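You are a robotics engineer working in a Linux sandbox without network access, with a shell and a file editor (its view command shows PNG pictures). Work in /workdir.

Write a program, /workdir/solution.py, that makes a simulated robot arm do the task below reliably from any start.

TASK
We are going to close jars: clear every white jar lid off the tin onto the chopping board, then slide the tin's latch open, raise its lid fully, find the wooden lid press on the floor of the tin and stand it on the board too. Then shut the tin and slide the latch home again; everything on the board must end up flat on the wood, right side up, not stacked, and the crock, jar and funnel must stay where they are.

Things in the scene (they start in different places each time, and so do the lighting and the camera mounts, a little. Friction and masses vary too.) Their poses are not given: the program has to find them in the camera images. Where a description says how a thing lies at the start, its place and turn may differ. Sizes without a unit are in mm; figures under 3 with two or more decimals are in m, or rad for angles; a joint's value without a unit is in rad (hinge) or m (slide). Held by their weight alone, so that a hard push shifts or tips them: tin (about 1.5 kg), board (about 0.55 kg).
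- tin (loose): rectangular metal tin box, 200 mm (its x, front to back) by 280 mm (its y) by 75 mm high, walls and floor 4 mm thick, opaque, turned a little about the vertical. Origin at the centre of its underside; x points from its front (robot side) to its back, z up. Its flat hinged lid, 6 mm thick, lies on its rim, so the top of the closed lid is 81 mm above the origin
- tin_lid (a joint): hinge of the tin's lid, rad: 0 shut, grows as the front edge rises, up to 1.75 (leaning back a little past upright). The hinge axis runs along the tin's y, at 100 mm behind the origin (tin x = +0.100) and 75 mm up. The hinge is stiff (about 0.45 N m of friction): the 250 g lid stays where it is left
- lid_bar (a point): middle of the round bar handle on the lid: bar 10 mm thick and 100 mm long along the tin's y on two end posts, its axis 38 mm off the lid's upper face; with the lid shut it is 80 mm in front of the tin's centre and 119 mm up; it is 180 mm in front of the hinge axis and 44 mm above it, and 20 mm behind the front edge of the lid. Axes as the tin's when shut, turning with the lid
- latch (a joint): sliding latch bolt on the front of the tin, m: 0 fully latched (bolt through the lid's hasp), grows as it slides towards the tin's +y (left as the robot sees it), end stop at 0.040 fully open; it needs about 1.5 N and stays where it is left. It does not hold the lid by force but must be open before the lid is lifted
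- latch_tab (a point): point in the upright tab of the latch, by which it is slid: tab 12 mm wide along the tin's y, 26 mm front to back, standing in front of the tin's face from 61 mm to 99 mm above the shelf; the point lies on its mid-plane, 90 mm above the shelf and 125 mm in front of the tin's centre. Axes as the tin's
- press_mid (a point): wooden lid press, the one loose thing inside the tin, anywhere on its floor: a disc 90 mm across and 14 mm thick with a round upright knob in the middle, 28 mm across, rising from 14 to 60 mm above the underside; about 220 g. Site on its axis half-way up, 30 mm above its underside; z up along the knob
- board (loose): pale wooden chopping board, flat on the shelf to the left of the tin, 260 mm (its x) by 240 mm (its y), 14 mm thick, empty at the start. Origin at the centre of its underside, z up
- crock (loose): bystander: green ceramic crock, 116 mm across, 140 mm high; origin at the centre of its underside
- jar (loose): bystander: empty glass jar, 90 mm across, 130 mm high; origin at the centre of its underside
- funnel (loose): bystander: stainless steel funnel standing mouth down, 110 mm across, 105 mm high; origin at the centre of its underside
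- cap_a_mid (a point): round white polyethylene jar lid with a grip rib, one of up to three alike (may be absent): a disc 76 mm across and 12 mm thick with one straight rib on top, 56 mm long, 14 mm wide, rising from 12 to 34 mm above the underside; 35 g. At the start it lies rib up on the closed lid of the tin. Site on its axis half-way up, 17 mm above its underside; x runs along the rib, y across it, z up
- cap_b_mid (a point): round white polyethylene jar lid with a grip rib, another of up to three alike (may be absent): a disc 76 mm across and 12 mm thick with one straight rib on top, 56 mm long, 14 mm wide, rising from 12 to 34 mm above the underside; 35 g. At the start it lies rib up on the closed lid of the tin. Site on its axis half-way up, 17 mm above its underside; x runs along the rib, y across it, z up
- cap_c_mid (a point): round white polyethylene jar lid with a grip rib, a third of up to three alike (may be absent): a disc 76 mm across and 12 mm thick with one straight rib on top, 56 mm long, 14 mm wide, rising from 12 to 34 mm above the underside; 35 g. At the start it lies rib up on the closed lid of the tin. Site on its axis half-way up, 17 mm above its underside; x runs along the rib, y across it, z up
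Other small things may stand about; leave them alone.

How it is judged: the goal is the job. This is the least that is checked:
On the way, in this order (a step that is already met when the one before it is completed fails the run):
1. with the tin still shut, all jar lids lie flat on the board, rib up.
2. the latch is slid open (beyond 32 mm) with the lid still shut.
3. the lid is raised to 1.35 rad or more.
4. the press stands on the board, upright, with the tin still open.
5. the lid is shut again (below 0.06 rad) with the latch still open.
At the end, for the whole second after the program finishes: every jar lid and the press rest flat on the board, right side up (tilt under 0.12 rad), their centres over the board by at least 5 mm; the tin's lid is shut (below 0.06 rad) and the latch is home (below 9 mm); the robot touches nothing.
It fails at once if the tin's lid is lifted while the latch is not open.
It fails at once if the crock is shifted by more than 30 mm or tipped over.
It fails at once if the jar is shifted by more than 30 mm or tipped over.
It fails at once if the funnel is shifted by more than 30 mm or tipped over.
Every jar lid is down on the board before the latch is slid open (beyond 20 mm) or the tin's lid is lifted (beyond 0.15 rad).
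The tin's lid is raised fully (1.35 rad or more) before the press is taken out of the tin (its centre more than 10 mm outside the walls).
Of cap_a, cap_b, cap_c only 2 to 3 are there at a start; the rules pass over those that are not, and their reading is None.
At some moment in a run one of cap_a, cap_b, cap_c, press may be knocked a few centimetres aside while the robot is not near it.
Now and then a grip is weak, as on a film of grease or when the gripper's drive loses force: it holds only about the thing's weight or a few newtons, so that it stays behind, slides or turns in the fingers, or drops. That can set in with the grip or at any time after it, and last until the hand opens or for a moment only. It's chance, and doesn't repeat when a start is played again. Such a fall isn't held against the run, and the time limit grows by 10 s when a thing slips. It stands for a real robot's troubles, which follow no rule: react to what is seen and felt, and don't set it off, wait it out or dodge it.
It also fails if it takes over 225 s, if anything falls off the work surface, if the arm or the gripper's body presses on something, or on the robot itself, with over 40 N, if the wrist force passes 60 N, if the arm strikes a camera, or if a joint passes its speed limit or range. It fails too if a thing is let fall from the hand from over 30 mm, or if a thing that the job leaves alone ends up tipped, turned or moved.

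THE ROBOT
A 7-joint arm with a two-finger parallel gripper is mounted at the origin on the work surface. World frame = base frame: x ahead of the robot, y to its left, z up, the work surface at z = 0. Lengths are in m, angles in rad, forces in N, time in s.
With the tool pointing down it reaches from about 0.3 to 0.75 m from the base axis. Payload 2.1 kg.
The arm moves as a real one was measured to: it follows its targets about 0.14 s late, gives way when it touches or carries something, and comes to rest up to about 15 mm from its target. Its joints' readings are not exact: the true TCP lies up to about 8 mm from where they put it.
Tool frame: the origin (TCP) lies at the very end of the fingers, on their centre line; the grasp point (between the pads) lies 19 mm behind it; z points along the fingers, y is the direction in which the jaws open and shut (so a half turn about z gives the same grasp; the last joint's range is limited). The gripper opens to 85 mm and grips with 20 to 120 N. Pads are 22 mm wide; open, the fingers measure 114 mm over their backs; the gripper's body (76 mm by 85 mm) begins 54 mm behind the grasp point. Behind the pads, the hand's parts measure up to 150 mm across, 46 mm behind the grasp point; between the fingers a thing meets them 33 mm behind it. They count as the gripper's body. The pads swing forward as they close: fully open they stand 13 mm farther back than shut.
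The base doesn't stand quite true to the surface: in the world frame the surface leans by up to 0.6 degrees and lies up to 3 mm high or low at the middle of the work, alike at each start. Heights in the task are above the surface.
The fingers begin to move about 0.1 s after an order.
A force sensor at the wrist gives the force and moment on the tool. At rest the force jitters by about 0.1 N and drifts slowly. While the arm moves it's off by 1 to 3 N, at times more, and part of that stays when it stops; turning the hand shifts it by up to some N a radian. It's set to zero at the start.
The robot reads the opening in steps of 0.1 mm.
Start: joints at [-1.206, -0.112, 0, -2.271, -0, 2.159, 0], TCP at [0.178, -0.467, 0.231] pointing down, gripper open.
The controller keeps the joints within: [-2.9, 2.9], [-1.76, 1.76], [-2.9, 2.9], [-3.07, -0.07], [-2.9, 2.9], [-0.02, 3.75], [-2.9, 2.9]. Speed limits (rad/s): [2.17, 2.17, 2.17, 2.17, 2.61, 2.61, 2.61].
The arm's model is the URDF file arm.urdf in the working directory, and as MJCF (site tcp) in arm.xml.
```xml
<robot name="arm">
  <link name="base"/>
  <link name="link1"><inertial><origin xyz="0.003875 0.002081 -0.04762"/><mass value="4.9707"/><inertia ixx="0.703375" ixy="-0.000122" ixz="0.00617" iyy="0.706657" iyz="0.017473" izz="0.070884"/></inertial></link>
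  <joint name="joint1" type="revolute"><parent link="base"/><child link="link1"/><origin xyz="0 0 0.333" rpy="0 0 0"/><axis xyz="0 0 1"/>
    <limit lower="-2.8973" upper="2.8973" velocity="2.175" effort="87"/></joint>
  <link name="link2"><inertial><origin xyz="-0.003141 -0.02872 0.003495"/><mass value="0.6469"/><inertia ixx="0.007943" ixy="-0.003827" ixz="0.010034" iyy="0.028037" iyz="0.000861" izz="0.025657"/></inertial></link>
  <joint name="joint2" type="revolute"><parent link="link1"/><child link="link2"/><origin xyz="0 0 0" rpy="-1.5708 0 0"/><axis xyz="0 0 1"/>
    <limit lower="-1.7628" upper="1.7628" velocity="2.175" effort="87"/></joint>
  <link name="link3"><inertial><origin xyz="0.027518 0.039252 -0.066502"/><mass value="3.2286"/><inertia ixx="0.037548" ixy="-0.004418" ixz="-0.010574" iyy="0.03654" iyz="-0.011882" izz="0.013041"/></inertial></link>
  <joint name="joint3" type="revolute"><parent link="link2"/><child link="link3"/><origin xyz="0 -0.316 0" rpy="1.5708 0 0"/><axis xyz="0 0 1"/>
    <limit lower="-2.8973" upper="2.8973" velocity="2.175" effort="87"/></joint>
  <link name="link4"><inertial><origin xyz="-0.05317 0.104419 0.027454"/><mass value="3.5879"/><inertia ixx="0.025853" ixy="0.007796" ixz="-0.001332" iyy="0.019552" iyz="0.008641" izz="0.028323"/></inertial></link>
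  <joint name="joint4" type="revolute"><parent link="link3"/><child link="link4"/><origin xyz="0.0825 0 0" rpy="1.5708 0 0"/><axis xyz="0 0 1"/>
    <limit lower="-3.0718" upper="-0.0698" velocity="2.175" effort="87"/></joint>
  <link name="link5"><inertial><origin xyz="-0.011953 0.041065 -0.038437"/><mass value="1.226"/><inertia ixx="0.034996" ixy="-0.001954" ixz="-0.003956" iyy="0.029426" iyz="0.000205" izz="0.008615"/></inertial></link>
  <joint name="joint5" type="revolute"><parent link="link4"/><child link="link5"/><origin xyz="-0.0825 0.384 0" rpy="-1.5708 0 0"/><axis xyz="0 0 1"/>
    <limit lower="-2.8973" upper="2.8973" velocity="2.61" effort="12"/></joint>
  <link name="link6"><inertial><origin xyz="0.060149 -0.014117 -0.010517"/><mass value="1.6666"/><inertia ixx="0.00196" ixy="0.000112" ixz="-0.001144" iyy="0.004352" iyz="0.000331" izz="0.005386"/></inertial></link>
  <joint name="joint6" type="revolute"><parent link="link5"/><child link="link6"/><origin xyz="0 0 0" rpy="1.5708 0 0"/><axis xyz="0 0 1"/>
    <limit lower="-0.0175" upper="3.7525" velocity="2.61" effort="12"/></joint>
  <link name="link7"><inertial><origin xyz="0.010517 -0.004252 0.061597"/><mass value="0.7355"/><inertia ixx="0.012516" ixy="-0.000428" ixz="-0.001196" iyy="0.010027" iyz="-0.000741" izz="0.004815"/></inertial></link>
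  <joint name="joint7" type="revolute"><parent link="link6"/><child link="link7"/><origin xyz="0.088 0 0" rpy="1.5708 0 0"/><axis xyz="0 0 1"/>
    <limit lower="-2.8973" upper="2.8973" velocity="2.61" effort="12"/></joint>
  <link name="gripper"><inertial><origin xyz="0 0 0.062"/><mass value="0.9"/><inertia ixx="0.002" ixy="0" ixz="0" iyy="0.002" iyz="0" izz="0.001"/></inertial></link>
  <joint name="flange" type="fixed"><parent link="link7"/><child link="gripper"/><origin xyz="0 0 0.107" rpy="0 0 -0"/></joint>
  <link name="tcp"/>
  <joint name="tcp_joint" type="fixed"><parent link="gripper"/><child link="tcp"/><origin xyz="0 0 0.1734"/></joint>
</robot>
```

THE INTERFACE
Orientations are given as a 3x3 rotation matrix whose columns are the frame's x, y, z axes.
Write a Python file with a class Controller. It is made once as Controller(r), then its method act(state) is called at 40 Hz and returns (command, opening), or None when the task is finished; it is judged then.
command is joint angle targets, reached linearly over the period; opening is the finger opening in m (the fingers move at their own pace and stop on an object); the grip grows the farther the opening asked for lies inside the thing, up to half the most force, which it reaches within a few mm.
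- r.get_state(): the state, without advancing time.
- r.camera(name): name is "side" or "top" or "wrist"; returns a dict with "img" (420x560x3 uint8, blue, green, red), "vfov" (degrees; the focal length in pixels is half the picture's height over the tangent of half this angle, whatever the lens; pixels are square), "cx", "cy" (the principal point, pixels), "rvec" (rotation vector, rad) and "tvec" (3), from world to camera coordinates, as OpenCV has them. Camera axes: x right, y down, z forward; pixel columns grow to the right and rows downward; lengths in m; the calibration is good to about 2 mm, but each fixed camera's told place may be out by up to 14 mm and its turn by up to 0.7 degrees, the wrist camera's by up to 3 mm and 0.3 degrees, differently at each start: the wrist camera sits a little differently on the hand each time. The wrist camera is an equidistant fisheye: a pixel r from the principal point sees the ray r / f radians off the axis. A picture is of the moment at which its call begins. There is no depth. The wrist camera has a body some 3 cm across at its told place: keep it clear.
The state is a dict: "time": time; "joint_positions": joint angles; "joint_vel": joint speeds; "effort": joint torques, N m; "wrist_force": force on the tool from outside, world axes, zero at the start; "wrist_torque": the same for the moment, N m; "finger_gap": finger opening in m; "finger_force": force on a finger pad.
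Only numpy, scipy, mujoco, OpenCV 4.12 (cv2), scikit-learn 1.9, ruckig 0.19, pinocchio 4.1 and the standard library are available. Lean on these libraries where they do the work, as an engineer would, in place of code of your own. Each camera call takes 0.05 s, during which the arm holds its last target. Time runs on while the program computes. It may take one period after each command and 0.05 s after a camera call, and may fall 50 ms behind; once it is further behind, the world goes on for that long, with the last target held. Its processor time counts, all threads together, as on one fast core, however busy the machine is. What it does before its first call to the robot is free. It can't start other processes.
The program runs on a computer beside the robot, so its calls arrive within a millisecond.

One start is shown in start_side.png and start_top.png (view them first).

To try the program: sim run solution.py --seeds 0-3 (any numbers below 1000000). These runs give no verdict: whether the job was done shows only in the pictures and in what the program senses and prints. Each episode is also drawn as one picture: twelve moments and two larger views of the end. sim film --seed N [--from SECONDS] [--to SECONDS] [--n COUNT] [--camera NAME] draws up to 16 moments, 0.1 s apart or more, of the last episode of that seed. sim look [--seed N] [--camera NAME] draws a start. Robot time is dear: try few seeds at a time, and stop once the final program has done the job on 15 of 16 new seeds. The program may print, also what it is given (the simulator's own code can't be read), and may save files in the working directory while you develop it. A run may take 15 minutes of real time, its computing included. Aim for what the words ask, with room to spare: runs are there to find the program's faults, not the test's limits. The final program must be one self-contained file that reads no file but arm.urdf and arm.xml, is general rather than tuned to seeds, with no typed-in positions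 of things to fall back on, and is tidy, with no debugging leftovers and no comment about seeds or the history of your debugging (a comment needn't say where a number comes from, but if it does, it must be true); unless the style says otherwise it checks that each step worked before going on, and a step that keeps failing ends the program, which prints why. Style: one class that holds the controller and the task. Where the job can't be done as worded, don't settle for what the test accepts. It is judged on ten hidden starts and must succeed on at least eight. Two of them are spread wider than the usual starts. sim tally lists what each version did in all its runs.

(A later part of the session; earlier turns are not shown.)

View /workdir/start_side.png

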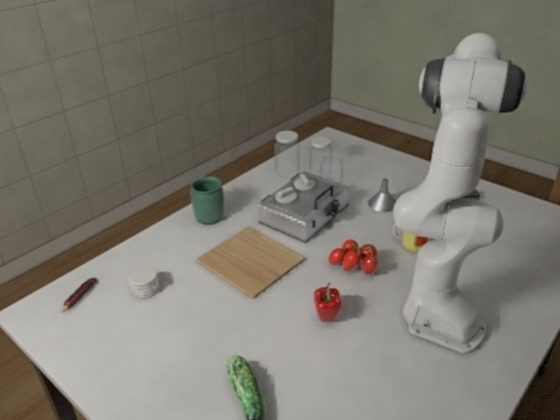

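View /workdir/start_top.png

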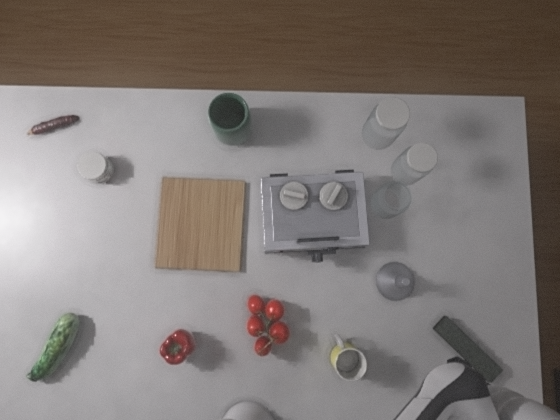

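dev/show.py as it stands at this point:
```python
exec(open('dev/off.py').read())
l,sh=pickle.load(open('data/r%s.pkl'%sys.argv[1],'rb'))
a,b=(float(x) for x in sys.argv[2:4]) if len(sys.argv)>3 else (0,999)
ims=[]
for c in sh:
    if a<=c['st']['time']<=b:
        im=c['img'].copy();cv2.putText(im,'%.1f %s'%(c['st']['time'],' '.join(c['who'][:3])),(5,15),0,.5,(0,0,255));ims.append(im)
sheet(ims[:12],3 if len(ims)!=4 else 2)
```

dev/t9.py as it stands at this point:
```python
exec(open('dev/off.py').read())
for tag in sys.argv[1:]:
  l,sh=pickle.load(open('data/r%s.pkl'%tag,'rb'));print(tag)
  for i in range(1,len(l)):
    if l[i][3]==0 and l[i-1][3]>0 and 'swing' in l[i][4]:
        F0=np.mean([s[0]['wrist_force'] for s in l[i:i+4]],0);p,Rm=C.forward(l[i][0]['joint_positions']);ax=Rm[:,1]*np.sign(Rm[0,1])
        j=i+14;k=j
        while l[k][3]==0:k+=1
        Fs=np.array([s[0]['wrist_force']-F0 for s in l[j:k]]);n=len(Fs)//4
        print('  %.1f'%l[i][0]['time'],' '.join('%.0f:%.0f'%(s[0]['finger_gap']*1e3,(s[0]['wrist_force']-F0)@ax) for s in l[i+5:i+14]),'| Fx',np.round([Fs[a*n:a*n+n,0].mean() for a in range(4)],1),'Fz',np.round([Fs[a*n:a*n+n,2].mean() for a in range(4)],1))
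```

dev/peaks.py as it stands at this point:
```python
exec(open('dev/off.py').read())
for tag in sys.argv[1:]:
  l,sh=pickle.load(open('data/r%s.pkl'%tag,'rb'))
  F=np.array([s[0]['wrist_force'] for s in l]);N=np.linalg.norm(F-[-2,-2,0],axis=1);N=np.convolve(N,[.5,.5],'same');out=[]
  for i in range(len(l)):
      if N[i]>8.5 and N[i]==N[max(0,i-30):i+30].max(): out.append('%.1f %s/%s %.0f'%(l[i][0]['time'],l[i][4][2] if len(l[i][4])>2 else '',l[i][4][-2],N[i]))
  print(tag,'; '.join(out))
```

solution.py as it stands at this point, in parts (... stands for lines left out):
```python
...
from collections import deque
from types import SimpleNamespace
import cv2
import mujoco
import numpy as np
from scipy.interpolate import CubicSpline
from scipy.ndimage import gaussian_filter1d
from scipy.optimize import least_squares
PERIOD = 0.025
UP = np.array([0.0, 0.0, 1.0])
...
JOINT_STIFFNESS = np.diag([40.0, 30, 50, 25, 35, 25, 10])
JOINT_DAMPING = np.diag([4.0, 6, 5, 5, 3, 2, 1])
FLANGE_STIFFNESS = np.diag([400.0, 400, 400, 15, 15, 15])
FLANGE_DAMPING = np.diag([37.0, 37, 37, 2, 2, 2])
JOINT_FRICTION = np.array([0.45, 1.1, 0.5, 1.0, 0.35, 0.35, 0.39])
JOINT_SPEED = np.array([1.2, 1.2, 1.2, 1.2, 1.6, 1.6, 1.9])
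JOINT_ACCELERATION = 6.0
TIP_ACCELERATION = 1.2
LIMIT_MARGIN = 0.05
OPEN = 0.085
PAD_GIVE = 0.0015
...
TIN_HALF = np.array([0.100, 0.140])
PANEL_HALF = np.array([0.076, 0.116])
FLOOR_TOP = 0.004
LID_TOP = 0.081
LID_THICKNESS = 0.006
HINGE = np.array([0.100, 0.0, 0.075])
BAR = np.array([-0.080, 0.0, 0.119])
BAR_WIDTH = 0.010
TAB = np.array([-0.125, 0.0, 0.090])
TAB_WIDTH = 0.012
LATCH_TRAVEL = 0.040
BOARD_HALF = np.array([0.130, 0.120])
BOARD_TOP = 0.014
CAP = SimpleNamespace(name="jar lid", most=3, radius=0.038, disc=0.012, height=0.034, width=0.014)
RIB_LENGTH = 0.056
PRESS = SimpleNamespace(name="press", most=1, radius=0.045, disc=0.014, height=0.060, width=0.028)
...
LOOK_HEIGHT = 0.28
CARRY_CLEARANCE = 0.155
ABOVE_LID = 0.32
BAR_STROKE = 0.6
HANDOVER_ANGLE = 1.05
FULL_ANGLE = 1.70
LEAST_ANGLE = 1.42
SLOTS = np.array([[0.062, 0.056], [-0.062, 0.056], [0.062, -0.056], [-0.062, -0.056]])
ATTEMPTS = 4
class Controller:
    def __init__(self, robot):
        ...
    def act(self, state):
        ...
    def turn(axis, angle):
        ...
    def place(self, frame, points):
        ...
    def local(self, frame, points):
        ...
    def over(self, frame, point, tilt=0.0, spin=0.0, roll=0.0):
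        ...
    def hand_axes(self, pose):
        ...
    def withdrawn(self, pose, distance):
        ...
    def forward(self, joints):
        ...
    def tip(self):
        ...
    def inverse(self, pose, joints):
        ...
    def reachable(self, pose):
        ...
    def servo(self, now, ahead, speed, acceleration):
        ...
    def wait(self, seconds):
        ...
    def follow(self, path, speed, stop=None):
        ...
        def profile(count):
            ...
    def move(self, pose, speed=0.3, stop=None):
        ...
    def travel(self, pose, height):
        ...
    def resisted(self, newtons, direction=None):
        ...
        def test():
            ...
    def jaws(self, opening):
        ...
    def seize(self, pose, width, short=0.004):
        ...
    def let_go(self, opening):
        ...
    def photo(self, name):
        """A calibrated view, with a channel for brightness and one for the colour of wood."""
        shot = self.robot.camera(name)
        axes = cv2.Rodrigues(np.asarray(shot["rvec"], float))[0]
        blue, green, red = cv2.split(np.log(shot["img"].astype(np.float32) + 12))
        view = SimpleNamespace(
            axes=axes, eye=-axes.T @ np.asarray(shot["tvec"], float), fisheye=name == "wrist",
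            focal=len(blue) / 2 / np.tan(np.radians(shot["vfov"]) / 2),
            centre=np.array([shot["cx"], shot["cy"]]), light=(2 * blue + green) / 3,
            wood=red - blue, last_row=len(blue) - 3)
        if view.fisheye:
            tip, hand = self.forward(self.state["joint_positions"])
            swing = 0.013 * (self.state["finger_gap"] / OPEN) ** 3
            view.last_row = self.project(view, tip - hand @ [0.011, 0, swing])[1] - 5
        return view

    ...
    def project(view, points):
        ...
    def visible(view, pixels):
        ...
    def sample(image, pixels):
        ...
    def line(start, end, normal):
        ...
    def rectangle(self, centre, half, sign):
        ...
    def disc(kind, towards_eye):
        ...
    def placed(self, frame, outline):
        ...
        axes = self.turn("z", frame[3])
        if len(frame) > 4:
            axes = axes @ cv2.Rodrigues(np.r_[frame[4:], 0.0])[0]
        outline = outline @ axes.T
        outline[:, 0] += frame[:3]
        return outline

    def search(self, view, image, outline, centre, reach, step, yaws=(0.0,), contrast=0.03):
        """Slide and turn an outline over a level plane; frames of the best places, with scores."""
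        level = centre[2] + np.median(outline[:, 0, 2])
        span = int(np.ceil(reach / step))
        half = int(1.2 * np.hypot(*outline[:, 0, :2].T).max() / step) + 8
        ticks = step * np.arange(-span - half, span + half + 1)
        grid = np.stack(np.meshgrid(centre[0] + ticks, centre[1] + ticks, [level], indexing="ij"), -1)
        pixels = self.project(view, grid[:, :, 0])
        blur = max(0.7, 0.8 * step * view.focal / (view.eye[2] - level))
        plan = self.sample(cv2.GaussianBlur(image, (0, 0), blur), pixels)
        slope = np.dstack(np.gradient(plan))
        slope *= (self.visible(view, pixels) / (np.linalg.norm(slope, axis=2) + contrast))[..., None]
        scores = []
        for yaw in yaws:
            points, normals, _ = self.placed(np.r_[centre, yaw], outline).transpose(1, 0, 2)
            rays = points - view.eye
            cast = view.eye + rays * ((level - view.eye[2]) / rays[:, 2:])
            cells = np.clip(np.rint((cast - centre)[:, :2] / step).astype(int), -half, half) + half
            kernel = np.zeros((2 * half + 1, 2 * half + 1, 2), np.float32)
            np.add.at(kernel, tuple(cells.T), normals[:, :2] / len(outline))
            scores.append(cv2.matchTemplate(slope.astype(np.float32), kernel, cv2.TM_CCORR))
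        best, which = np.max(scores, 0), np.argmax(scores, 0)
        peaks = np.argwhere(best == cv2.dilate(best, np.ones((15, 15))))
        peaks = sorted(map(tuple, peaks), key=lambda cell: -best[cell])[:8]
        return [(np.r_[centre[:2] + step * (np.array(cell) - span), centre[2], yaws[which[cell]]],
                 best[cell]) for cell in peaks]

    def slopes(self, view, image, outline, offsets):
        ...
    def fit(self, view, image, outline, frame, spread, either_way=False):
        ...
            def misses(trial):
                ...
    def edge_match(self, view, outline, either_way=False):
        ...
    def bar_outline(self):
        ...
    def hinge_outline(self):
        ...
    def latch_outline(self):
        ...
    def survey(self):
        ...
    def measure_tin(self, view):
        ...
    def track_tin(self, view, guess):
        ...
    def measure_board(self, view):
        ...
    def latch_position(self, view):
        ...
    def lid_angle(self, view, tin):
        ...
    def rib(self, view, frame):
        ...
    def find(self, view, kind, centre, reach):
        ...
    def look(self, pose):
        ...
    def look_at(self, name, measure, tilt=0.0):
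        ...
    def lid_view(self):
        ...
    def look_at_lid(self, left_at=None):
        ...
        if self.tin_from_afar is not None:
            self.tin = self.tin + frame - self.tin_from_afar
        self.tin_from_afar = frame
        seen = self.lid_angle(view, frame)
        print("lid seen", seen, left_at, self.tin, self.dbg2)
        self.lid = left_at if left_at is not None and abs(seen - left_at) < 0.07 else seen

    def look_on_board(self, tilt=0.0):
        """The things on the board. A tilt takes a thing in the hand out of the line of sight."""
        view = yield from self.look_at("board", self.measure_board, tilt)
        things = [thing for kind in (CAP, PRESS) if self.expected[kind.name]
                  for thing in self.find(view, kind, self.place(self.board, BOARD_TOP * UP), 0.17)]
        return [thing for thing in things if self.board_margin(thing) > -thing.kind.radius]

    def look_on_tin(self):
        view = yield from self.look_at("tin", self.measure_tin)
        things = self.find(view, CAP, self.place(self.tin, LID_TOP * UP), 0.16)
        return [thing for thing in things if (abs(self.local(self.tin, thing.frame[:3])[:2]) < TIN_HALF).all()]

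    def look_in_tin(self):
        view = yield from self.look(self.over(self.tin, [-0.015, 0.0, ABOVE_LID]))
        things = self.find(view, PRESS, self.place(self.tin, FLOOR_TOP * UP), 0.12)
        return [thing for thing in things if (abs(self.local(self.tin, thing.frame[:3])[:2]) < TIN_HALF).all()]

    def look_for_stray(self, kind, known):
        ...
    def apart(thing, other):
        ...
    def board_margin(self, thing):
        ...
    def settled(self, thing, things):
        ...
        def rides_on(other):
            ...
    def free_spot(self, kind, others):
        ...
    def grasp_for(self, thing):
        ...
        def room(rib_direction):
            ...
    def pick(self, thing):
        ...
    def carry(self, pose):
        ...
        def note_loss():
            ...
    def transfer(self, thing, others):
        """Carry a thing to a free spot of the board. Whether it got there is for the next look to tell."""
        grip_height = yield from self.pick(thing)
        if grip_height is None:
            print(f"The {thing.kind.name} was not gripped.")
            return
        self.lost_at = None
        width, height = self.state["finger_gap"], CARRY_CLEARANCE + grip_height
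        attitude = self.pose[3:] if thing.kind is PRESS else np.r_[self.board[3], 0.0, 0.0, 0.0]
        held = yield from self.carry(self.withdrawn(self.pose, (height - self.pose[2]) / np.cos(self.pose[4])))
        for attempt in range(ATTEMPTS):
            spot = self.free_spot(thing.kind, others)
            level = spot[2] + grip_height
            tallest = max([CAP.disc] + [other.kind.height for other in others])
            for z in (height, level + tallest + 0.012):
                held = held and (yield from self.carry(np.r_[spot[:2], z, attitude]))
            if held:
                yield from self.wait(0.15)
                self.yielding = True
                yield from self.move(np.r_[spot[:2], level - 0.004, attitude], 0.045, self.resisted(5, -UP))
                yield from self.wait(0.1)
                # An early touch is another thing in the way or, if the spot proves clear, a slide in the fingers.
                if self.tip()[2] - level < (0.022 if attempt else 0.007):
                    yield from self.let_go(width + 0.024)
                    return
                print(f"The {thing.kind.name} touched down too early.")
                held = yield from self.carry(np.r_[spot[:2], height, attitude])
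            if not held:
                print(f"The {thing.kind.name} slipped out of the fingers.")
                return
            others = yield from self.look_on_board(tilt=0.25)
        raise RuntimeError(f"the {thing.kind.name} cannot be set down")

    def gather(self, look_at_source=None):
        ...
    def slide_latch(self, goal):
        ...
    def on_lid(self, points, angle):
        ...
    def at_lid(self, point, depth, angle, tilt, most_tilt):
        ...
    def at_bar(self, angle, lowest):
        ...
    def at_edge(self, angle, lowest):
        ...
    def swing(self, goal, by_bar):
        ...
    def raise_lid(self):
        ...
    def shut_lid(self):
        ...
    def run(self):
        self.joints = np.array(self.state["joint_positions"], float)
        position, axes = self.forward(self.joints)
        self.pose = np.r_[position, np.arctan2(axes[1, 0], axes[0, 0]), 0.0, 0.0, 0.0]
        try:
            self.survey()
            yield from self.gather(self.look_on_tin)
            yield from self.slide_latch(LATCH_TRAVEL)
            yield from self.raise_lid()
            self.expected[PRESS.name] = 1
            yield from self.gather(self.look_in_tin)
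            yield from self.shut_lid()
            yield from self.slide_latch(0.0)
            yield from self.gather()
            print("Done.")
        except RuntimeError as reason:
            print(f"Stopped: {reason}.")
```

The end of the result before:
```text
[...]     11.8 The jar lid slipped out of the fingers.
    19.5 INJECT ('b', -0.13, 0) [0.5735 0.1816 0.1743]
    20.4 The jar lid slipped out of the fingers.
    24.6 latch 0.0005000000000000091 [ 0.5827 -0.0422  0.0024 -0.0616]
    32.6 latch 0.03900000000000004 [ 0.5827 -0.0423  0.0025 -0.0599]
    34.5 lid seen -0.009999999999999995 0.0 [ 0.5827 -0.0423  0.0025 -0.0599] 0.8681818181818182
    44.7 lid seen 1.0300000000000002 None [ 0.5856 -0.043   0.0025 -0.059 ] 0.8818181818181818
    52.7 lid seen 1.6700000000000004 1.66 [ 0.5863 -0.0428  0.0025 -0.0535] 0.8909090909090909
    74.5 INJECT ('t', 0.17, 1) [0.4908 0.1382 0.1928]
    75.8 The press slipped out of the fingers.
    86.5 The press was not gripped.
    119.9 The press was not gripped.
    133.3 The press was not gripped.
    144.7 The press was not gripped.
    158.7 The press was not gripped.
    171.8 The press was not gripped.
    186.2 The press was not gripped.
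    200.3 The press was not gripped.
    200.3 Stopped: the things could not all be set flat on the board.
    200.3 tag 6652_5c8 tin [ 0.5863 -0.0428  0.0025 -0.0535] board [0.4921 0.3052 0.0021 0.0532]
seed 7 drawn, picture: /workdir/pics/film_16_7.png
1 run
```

```bash
cd /workdir; python3 dev/show.py 4605_34e 12 50; cp m.png m2.png; python3 dev/show.py 6652_5c8 76 120; python3 dev/peaks.py 6652_5c8 4605_34e; python3 dev/t9.py 4605_34e
```

View /workdir/m2.png

View /workdir/m.png

```text
6652_5c8 28.1 move/move 10; 36.9 swing/jaws 9; 64.8 transfer/move 11; 119.1 transfer/jaws 52; 132.6 transfer/jaws 22; 171.1 transfer/jaws 39; 199.1 transfer/jaws 11
4605_34e 18.6 transfer/jaws 17; 22.0 transfer/transfer 12; 44.5 transfer/transfer 12; 58.8 move/move 9; 98.5 transfer/jaws 9; 101.9 transfer/transfer 9; 123.0 swing/swing 12; 131.6 move/move 14
4605_34e
  66.8 30:0 26:-0 22:0 19:-0 15:-2 11:-2 8:-1 8:-1 8:-2 | Fx [-1.4 -3.  -2.6 -3.1] Fz [-1.3 -3.5 -1.7 -1.2]
  70.3 24:0 20:-0 16:0 13:-4 9:0 8:-0 8:-0 8:-0 8:-0 | Fx [ 0.2 -2.3 -1.6 -2.1] Fz [-3.8 -3.9 -1.8 -1.7]
  76.7 30:0 26:-0 22:-0 19:0 15:-0 11:0 7:-2 5:1 5:-1 | Fx [-1.4 -2.3 -1.7 -2.2] Fz [-0.9 -0.4 -0.2 -1.2]
  110.7 30:0 26:0 22:-0 19:0 15:0 11:0 7:-3 5:-1 5:0 | Fx [ 0.9  0.8 -1.9 -3. ] Fz [1.1 2.4 4.7 5. ]
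  118.0 30:0 26:-0 22:0 19:0 15:0 11:-6 8:-0 8:-0 8:-0 | Fx [ 0.1 -0.3 -3.3 -3.8] Fz [1.4 3.5 5.  3.9]
  121.6 24:-0 20:-0 16:0 13:-9 9:1 8:1 8:-0 8:-1 8:-1 | Fx [-0.8 -2.6 -2.9 -4.2] Fz [2.3 3.8 0.8 6.6]
```

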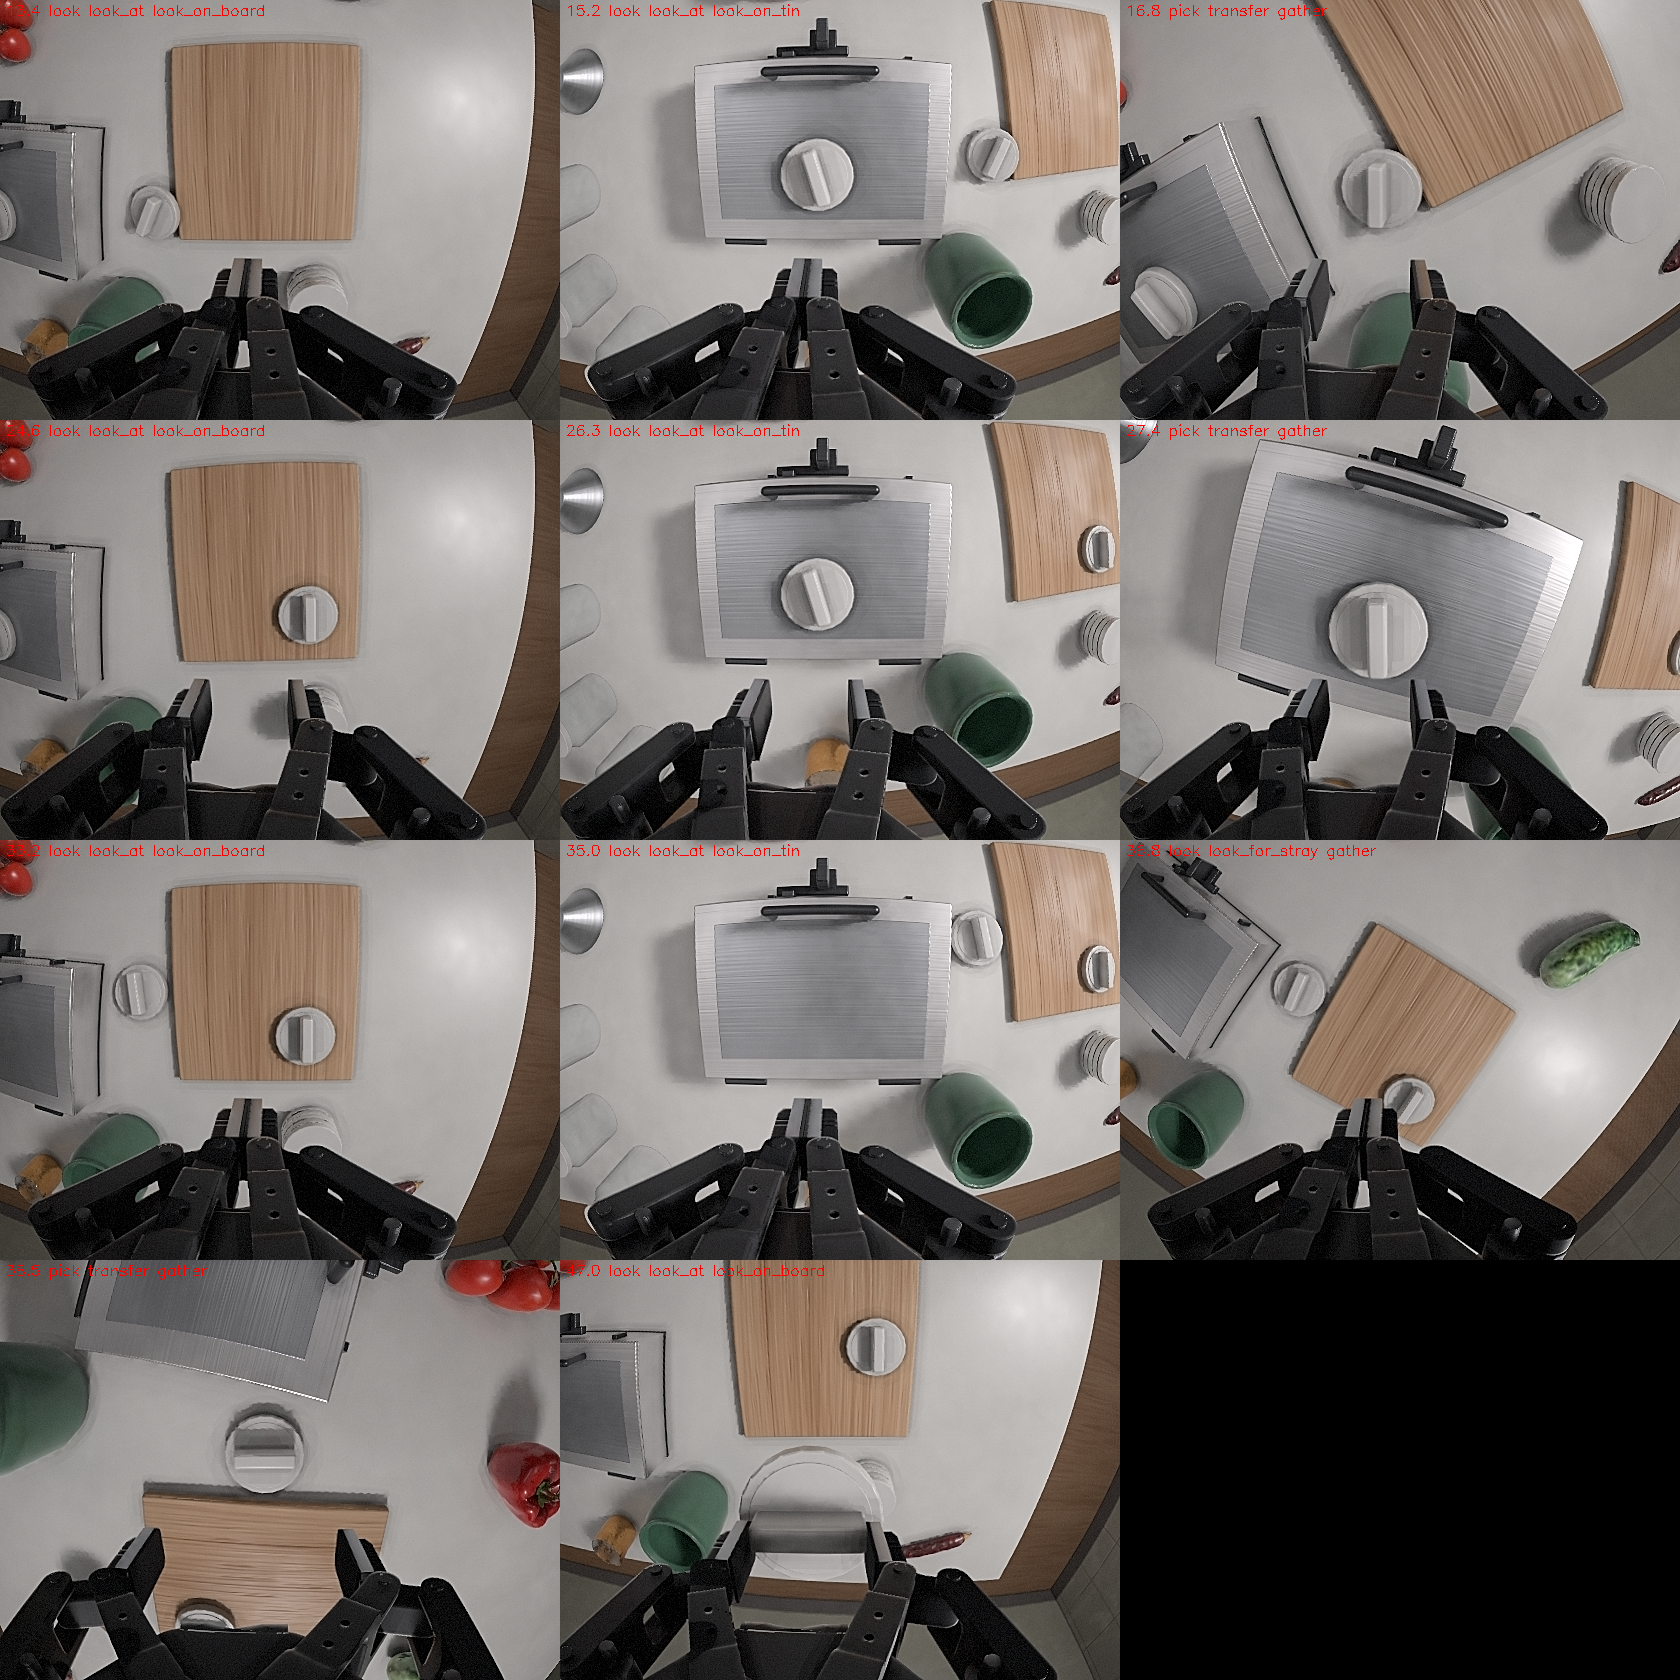

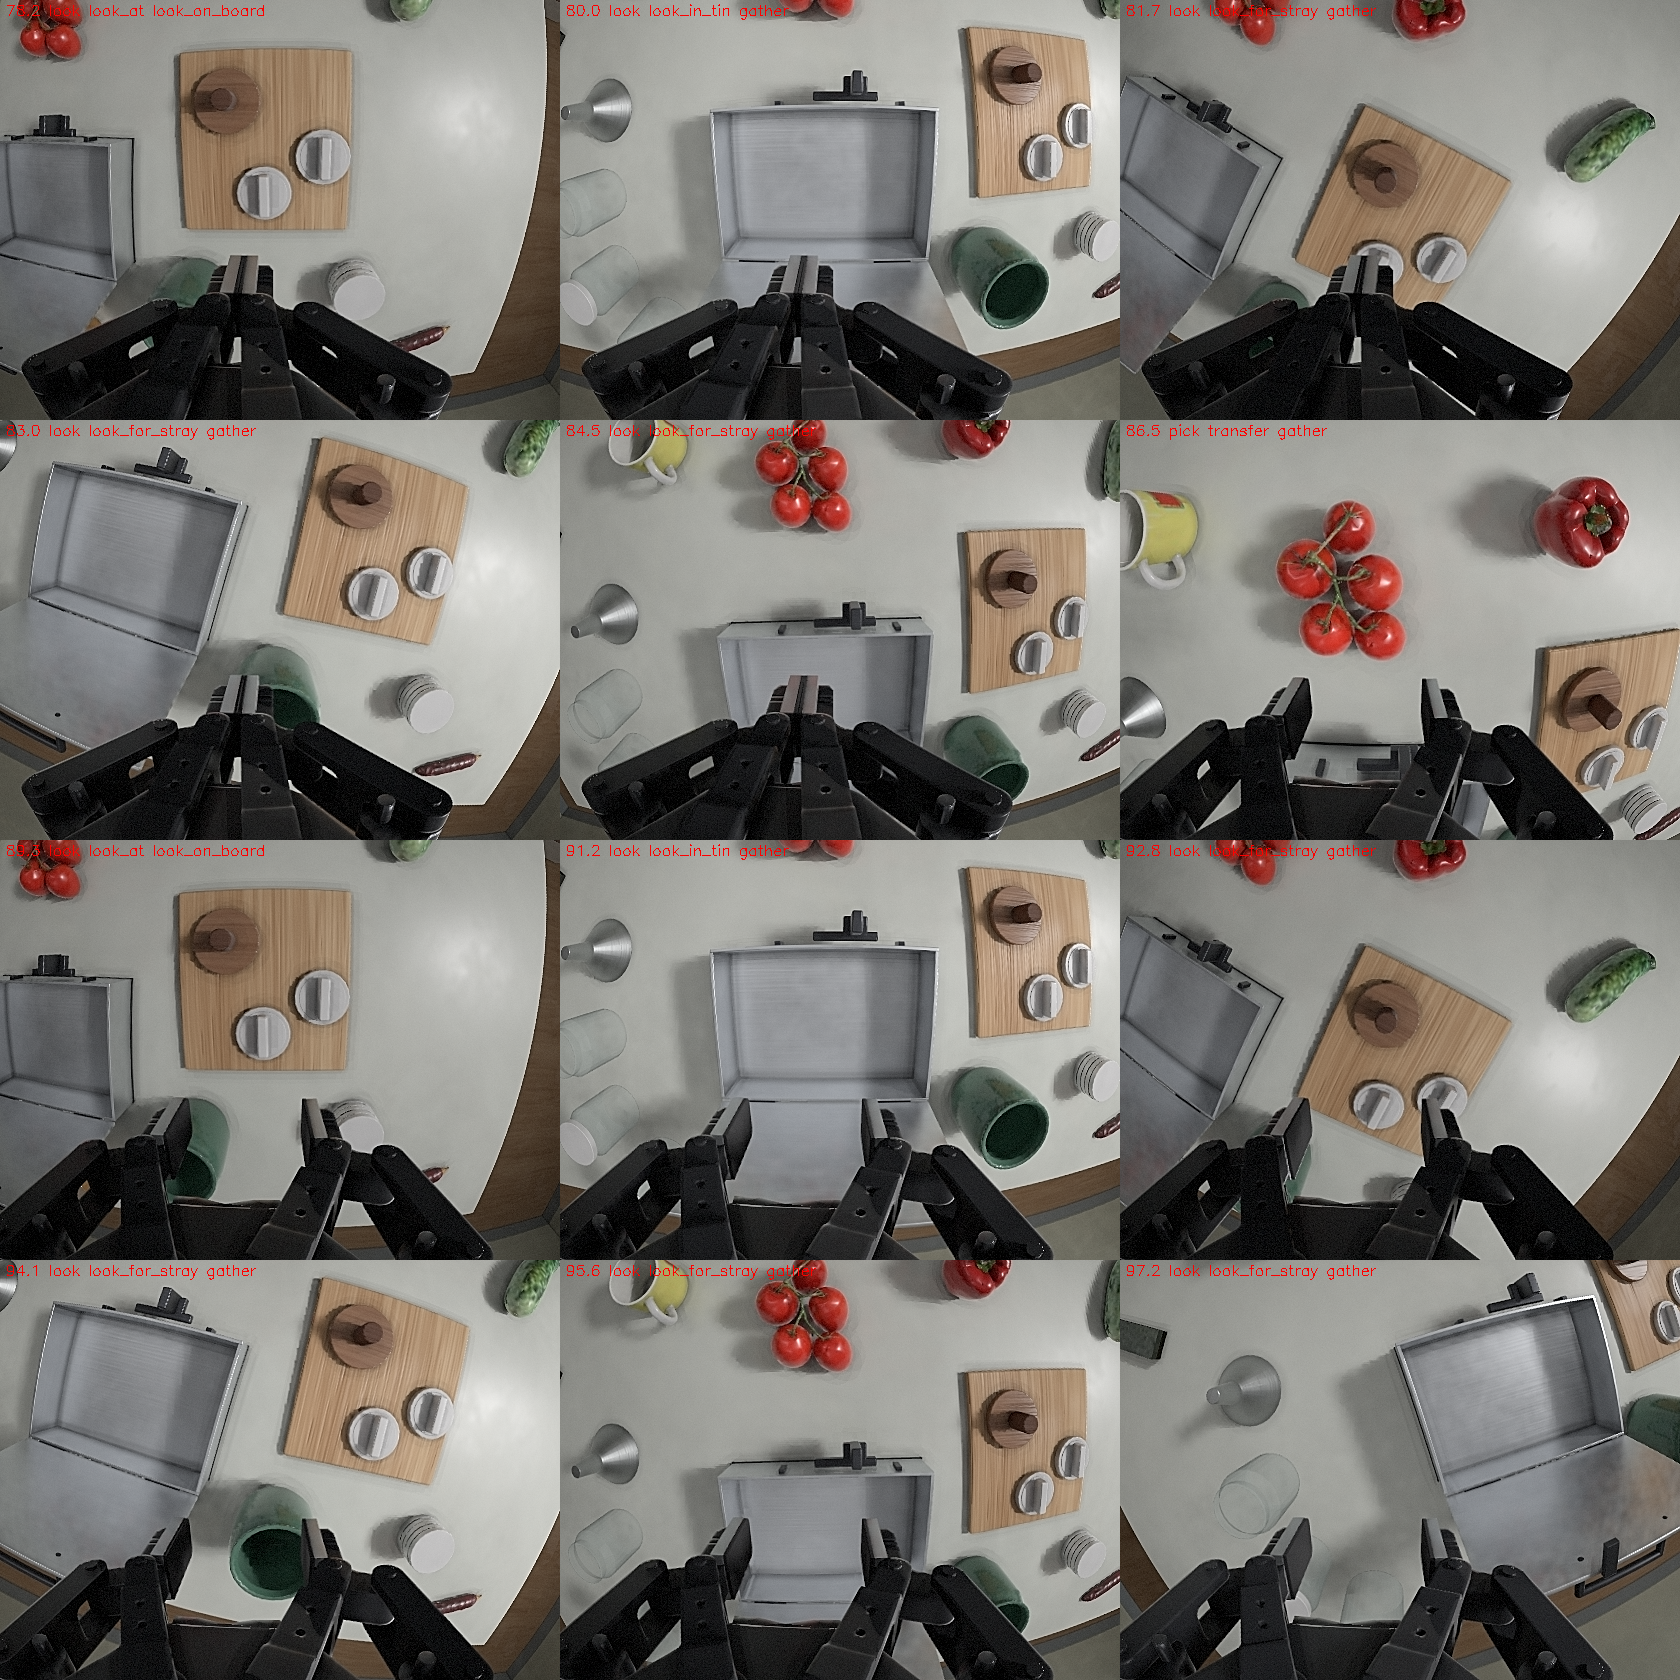

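```bash
cd /workdir; python3 - <<'E'
exec(open('dev/ed.py').read())
rep('''        blue, green, red = cv2.split(np.log(shot["img"].astype(np.float32) + 12))
''','''        blue, green, red = cv2.split(np.log(shot["img"].astype(np.float32) + 12))
''')
rep("wood=red - blue, last_row","wood=red - blue, dark_wood=red - 2 * blue, red=red - green, last_row")
rep("yaws=(0.0,), contrast=0.03):","yaws=(0.0,), contrast=0.03, either_way=False):")
rep('''        slope = np.dstack(np.gradient(plan))
        slope *= (self.visible(view, pixels) / (np.linalg.norm(slope, axis=2) + contrast))[..., None]
''','''
        def directions(x, y):
            angle = np.arctan2(y, x) * (2 if either_way else 1)
            return np.stack([np.cos(angle), np.sin(angle)], -1)

        slope = np.gradient(plan)
        strength = np.hypot(*slope)
        field = directions(*slope) * (self.visible(view, pixels) * strength / (strength + contrast))[..., None]
''')
rep("normals[:, :2] / len(outline))","directions(*normals[:, :2].T) / len(outline))")
rep("slope.astype(np.float32), kernel","field.astype(np.float32), kernel")
save()
E
cat > dev/t11.py <<'E'
exec(open('dev/off.py').read())
import glob,os
rows=[]
tags=sys.argv[1:]
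for tag in tags:
  l,sh=pickle.load(open('data/r%s.pkl'%tag,'rb'))
  for c in sh:
    w=c['who']
    if 'look_on_tin' in w: cen=C.place(c['tin'],LID_TOP*UP);ks=[CAP];r=.16;n='tin'
    elif 'look_on_board' in w: cen=C.place(c['board'],BOARD_TOP*UP);ks=[CAP,PRESS];r=.17;n='board'
    elif 'look_in_tin' in w: cen=C.place(c['tin'],.004*UP);ks=[PRESS];r=.12;n='in'
    else: continue
    v=view(c)
    for k in ks:
      for nm,im,ew in ((('light',v.light,False),('either',v.light,True)) if k is CAP else (('wood',v.wood,False),('dark',v.dark_wood,False),('either',v.dark_wood,True))):
        for f,sc in C.search(v,im,C.disc(k,v.eye-cen),cen,r,.002,either_way=ew)[:4]:
            if sc<.15: continue
            o=C.disc(k,v.eye-f[:3]);g,s=C.fit(v,im,o,f,[.01]*4,ew)
            px=C.project(v,C.placed(g,np.vstack([.75*o,.5*o]))[:,0]);wd=C.sample(v.wood,px);rd=C.sample(v.red,px)
            rows.append((tag,c['st']['time'],n,k.name,nm,g[0],g[1],g[2]-cen[2],sc,s,C.rib(v,g)[1],*np.percentile(wd,[10,90]),*np.percentile(rd,[10,90])))
pickle.dump(rows,open('data/rows.pkl','wb'))
E
cat > dev/t12.py <<'E'
import pickle,numpy as np,collections
np.set_printoptions(precision=2,suppress=True,linewidth=200)
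rows=pickle.load(open('data/rows.pkl','rb'))
good=collections.defaultdict(list)
for r in rows:
    if r[9]>.8 and r[8]>.4 and (r[3]=='press' and r[11]>.2 or r[3]!='press' and r[12]<.3 and r[10]>2.5): good[r[:4]].append(r[5:7])
G=collections.defaultdict(list)
for r in rows:
    ok=any(np.hypot(r[5]-x,r[6]-y)<.006 for x,y in good[r[:4]]);near=any(np.hypot(r[5]-x,r[6]-y)<.025 for x,y in good[r[:4]])
    if ok or not near: G[r[2:5]+(ok,)].append(r[7:])
for k in sorted(G):
    A=np.array(G[k]);print(k,len(A),'dz score share rib wood10 wood90 red10 red90');print('     min',A.min(0)*[100,1,1,1,1,1,1,1],'max',A.max(0)*[100,1,1,1,1,1,1,1])
E
python3 dev/t11.py 5721_529 8623_a34 4454_87e 7640_f09 3242_0a8 4605_34e 6652_5c8; python3 dev/t12.py
```

```text
('board', 'jar lid', 'either', False) 137 dz score share rib wood10 wood90 red10 red90
     min [-5.77  0.21  0.21  1.21  0.01  0.02 -0.01 -0.01] max [4.13 0.49 0.72 9.8  0.43 0.6  0.27 0.33]
('board', 'jar lid', 'either', True) 95 dz score share rib wood10 wood90 red10 red90
     min [-2.33  0.54  0.83  8.29  0.    0.01  0.    0.01] max [ 0.01  0.87  1.   19.63  0.04  0.06  0.02  0.04]
('board', 'jar lid', 'light', False) 133 dz score share rib wood10 wood90 red10 red90
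     min [-3.71  0.2   0.08  1.1   0.    0.02 -0.01 -0.01] max [ 5.95  0.45  0.82 41.14  0.47  0.56  0.27  0.32]
('board', 'jar lid', 'light', True) 94 dz score share rib wood10 wood90 red10 red90
     min [-2.37  0.4   0.9   8.45  0.    0.01  0.    0.01] max [ 0.02  0.89  1.   19.63  0.04  0.06  0.02  0.04]
('board', 'press', 'dark', False) 210 dz score share rib wood10 wood90 red10 red90
     min [-5.34  0.28  0.33  1.51  0.    0.01  0.    0.01] max [ 3.16  0.59  0.93 19.05  0.41  0.55  0.23  0.31]
('board', 'press', 'dark', True) 20 dz score share rib wood10 wood90 red10 red90
     min [-0.77  0.52  0.69  1.3   0.37  0.49  0.23  0.27] max [2.64 0.75 0.9  2.6  0.49 0.58 0.27 0.33]
('board', 'press', 'either', False) 210 dz score share rib wood10 wood90 red10 red90
     min [-8.65  0.22  0.29  1.28  0.    0.01 -0.01  0.01] max [ 3.25  0.61  1.   19.73  0.42  0.55  0.23  0.31]
('board', 'press', 'either', True) 22 dz score share rib wood10 wood90 red10 red90
     min [-1.09  0.49  0.65  1.24  0.35  0.49  0.22  0.28] max [1.29 0.75 0.93 3.06 0.48 0.58 0.28 0.33]
('board', 'press', 'wood', False) 211 dz score share rib wood10 wood90 red10 red90
     min [-6.59  0.19  0.19  1.4   0.02  0.36  0.01  0.16] max [ 3.04  0.38  0.78 11.02  0.43  0.55  0.23  0.31]
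('board', 'press', 'wood', True) 17 dz score share rib wood10 wood90 red10 red90
     min [-1.67  0.28  0.64  1.27  0.36  0.49  0.23  0.28] max [1.11 0.66 0.9  2.53 0.49 0.59 0.27 0.33]
('in', 'press', 'dark', False) 67 dz score share rib wood10 wood90 red10 red90
     min [-7.64  0.2   0.24  1.18 -0.07 -0.04 -0.03 -0.01] max [3.78 0.37 0.51 9.63 0.01 0.55 0.03 0.3 ]
('in', 'press', 'dark', True) 9 dz score share rib wood10 wood90 red10 red90
     min [-0.04  0.78  0.86  1.4   0.28  0.45  0.19  0.27] max [2.05 0.86 0.99 2.37 0.45 0.59 0.26 0.33]
('in', 'press', 'either', False) 67 dz score share rib wood10 wood90 red10 red90
     min [-2.82  0.19  0.28  1.15 -0.05 -0.03 -0.02 -0.01] max [4.31 0.33 0.62 4.84 0.02 0.55 0.04 0.31]
('in', 'press', 'either', True) 9 dz score share rib wood10 wood90 red10 red90
     min [0.01 0.72 0.83 1.4  0.28 0.45 0.19 0.27] max [2.03 0.83 0.99 2.37 0.45 0.59 0.26 0.33]
('in', 'press', 'wood', True) 9 dz score share rib wood10 wood90 red10 red90
     min [-0.62  0.75  0.94  1.4   0.27  0.45  0.19  0.27] max [0.97 0.8  1.   2.08 0.45 0.58 0.26 0.33]
('tin', 'jar lid', 'either', False) 73 dz score share rib wood10 wood90 red10 red90
     min [-1.96  0.18  0.21  1.15 -0.08 -0.02 -0.18 -0.11] max [7.52 0.3  0.65 8.52 0.04 0.05 0.04 0.05]
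('tin', 'jar lid', 'either', True) 27 dz score share rib wood10 wood90 red10 red90
     min [-0.52  0.66  0.9   6.17  0.    0.01 -0.01  0.  ] max [ 0.25  0.87  1.   18.89  0.04  0.05  0.02  0.02]
('tin', 'jar lid', 'light', False) 73 dz score share rib wood10 wood90 red10 red90
     min [-3.84  0.23  0.18  1.19 -0.03 -0.03 -0.01 -0.01] max [3.68 0.37 0.51 6.11 0.04 0.04 0.03 0.04]
('tin', 'jar lid', 'light', True) 27 dz score share rib wood10 wood90 red10 red90
     min [-0.52  0.69  0.9   6.16  0.    0.01 -0.01  0.  ] max [ 0.25  0.89  1.   18.89  0.04  0.05  0.02  0.02]
```

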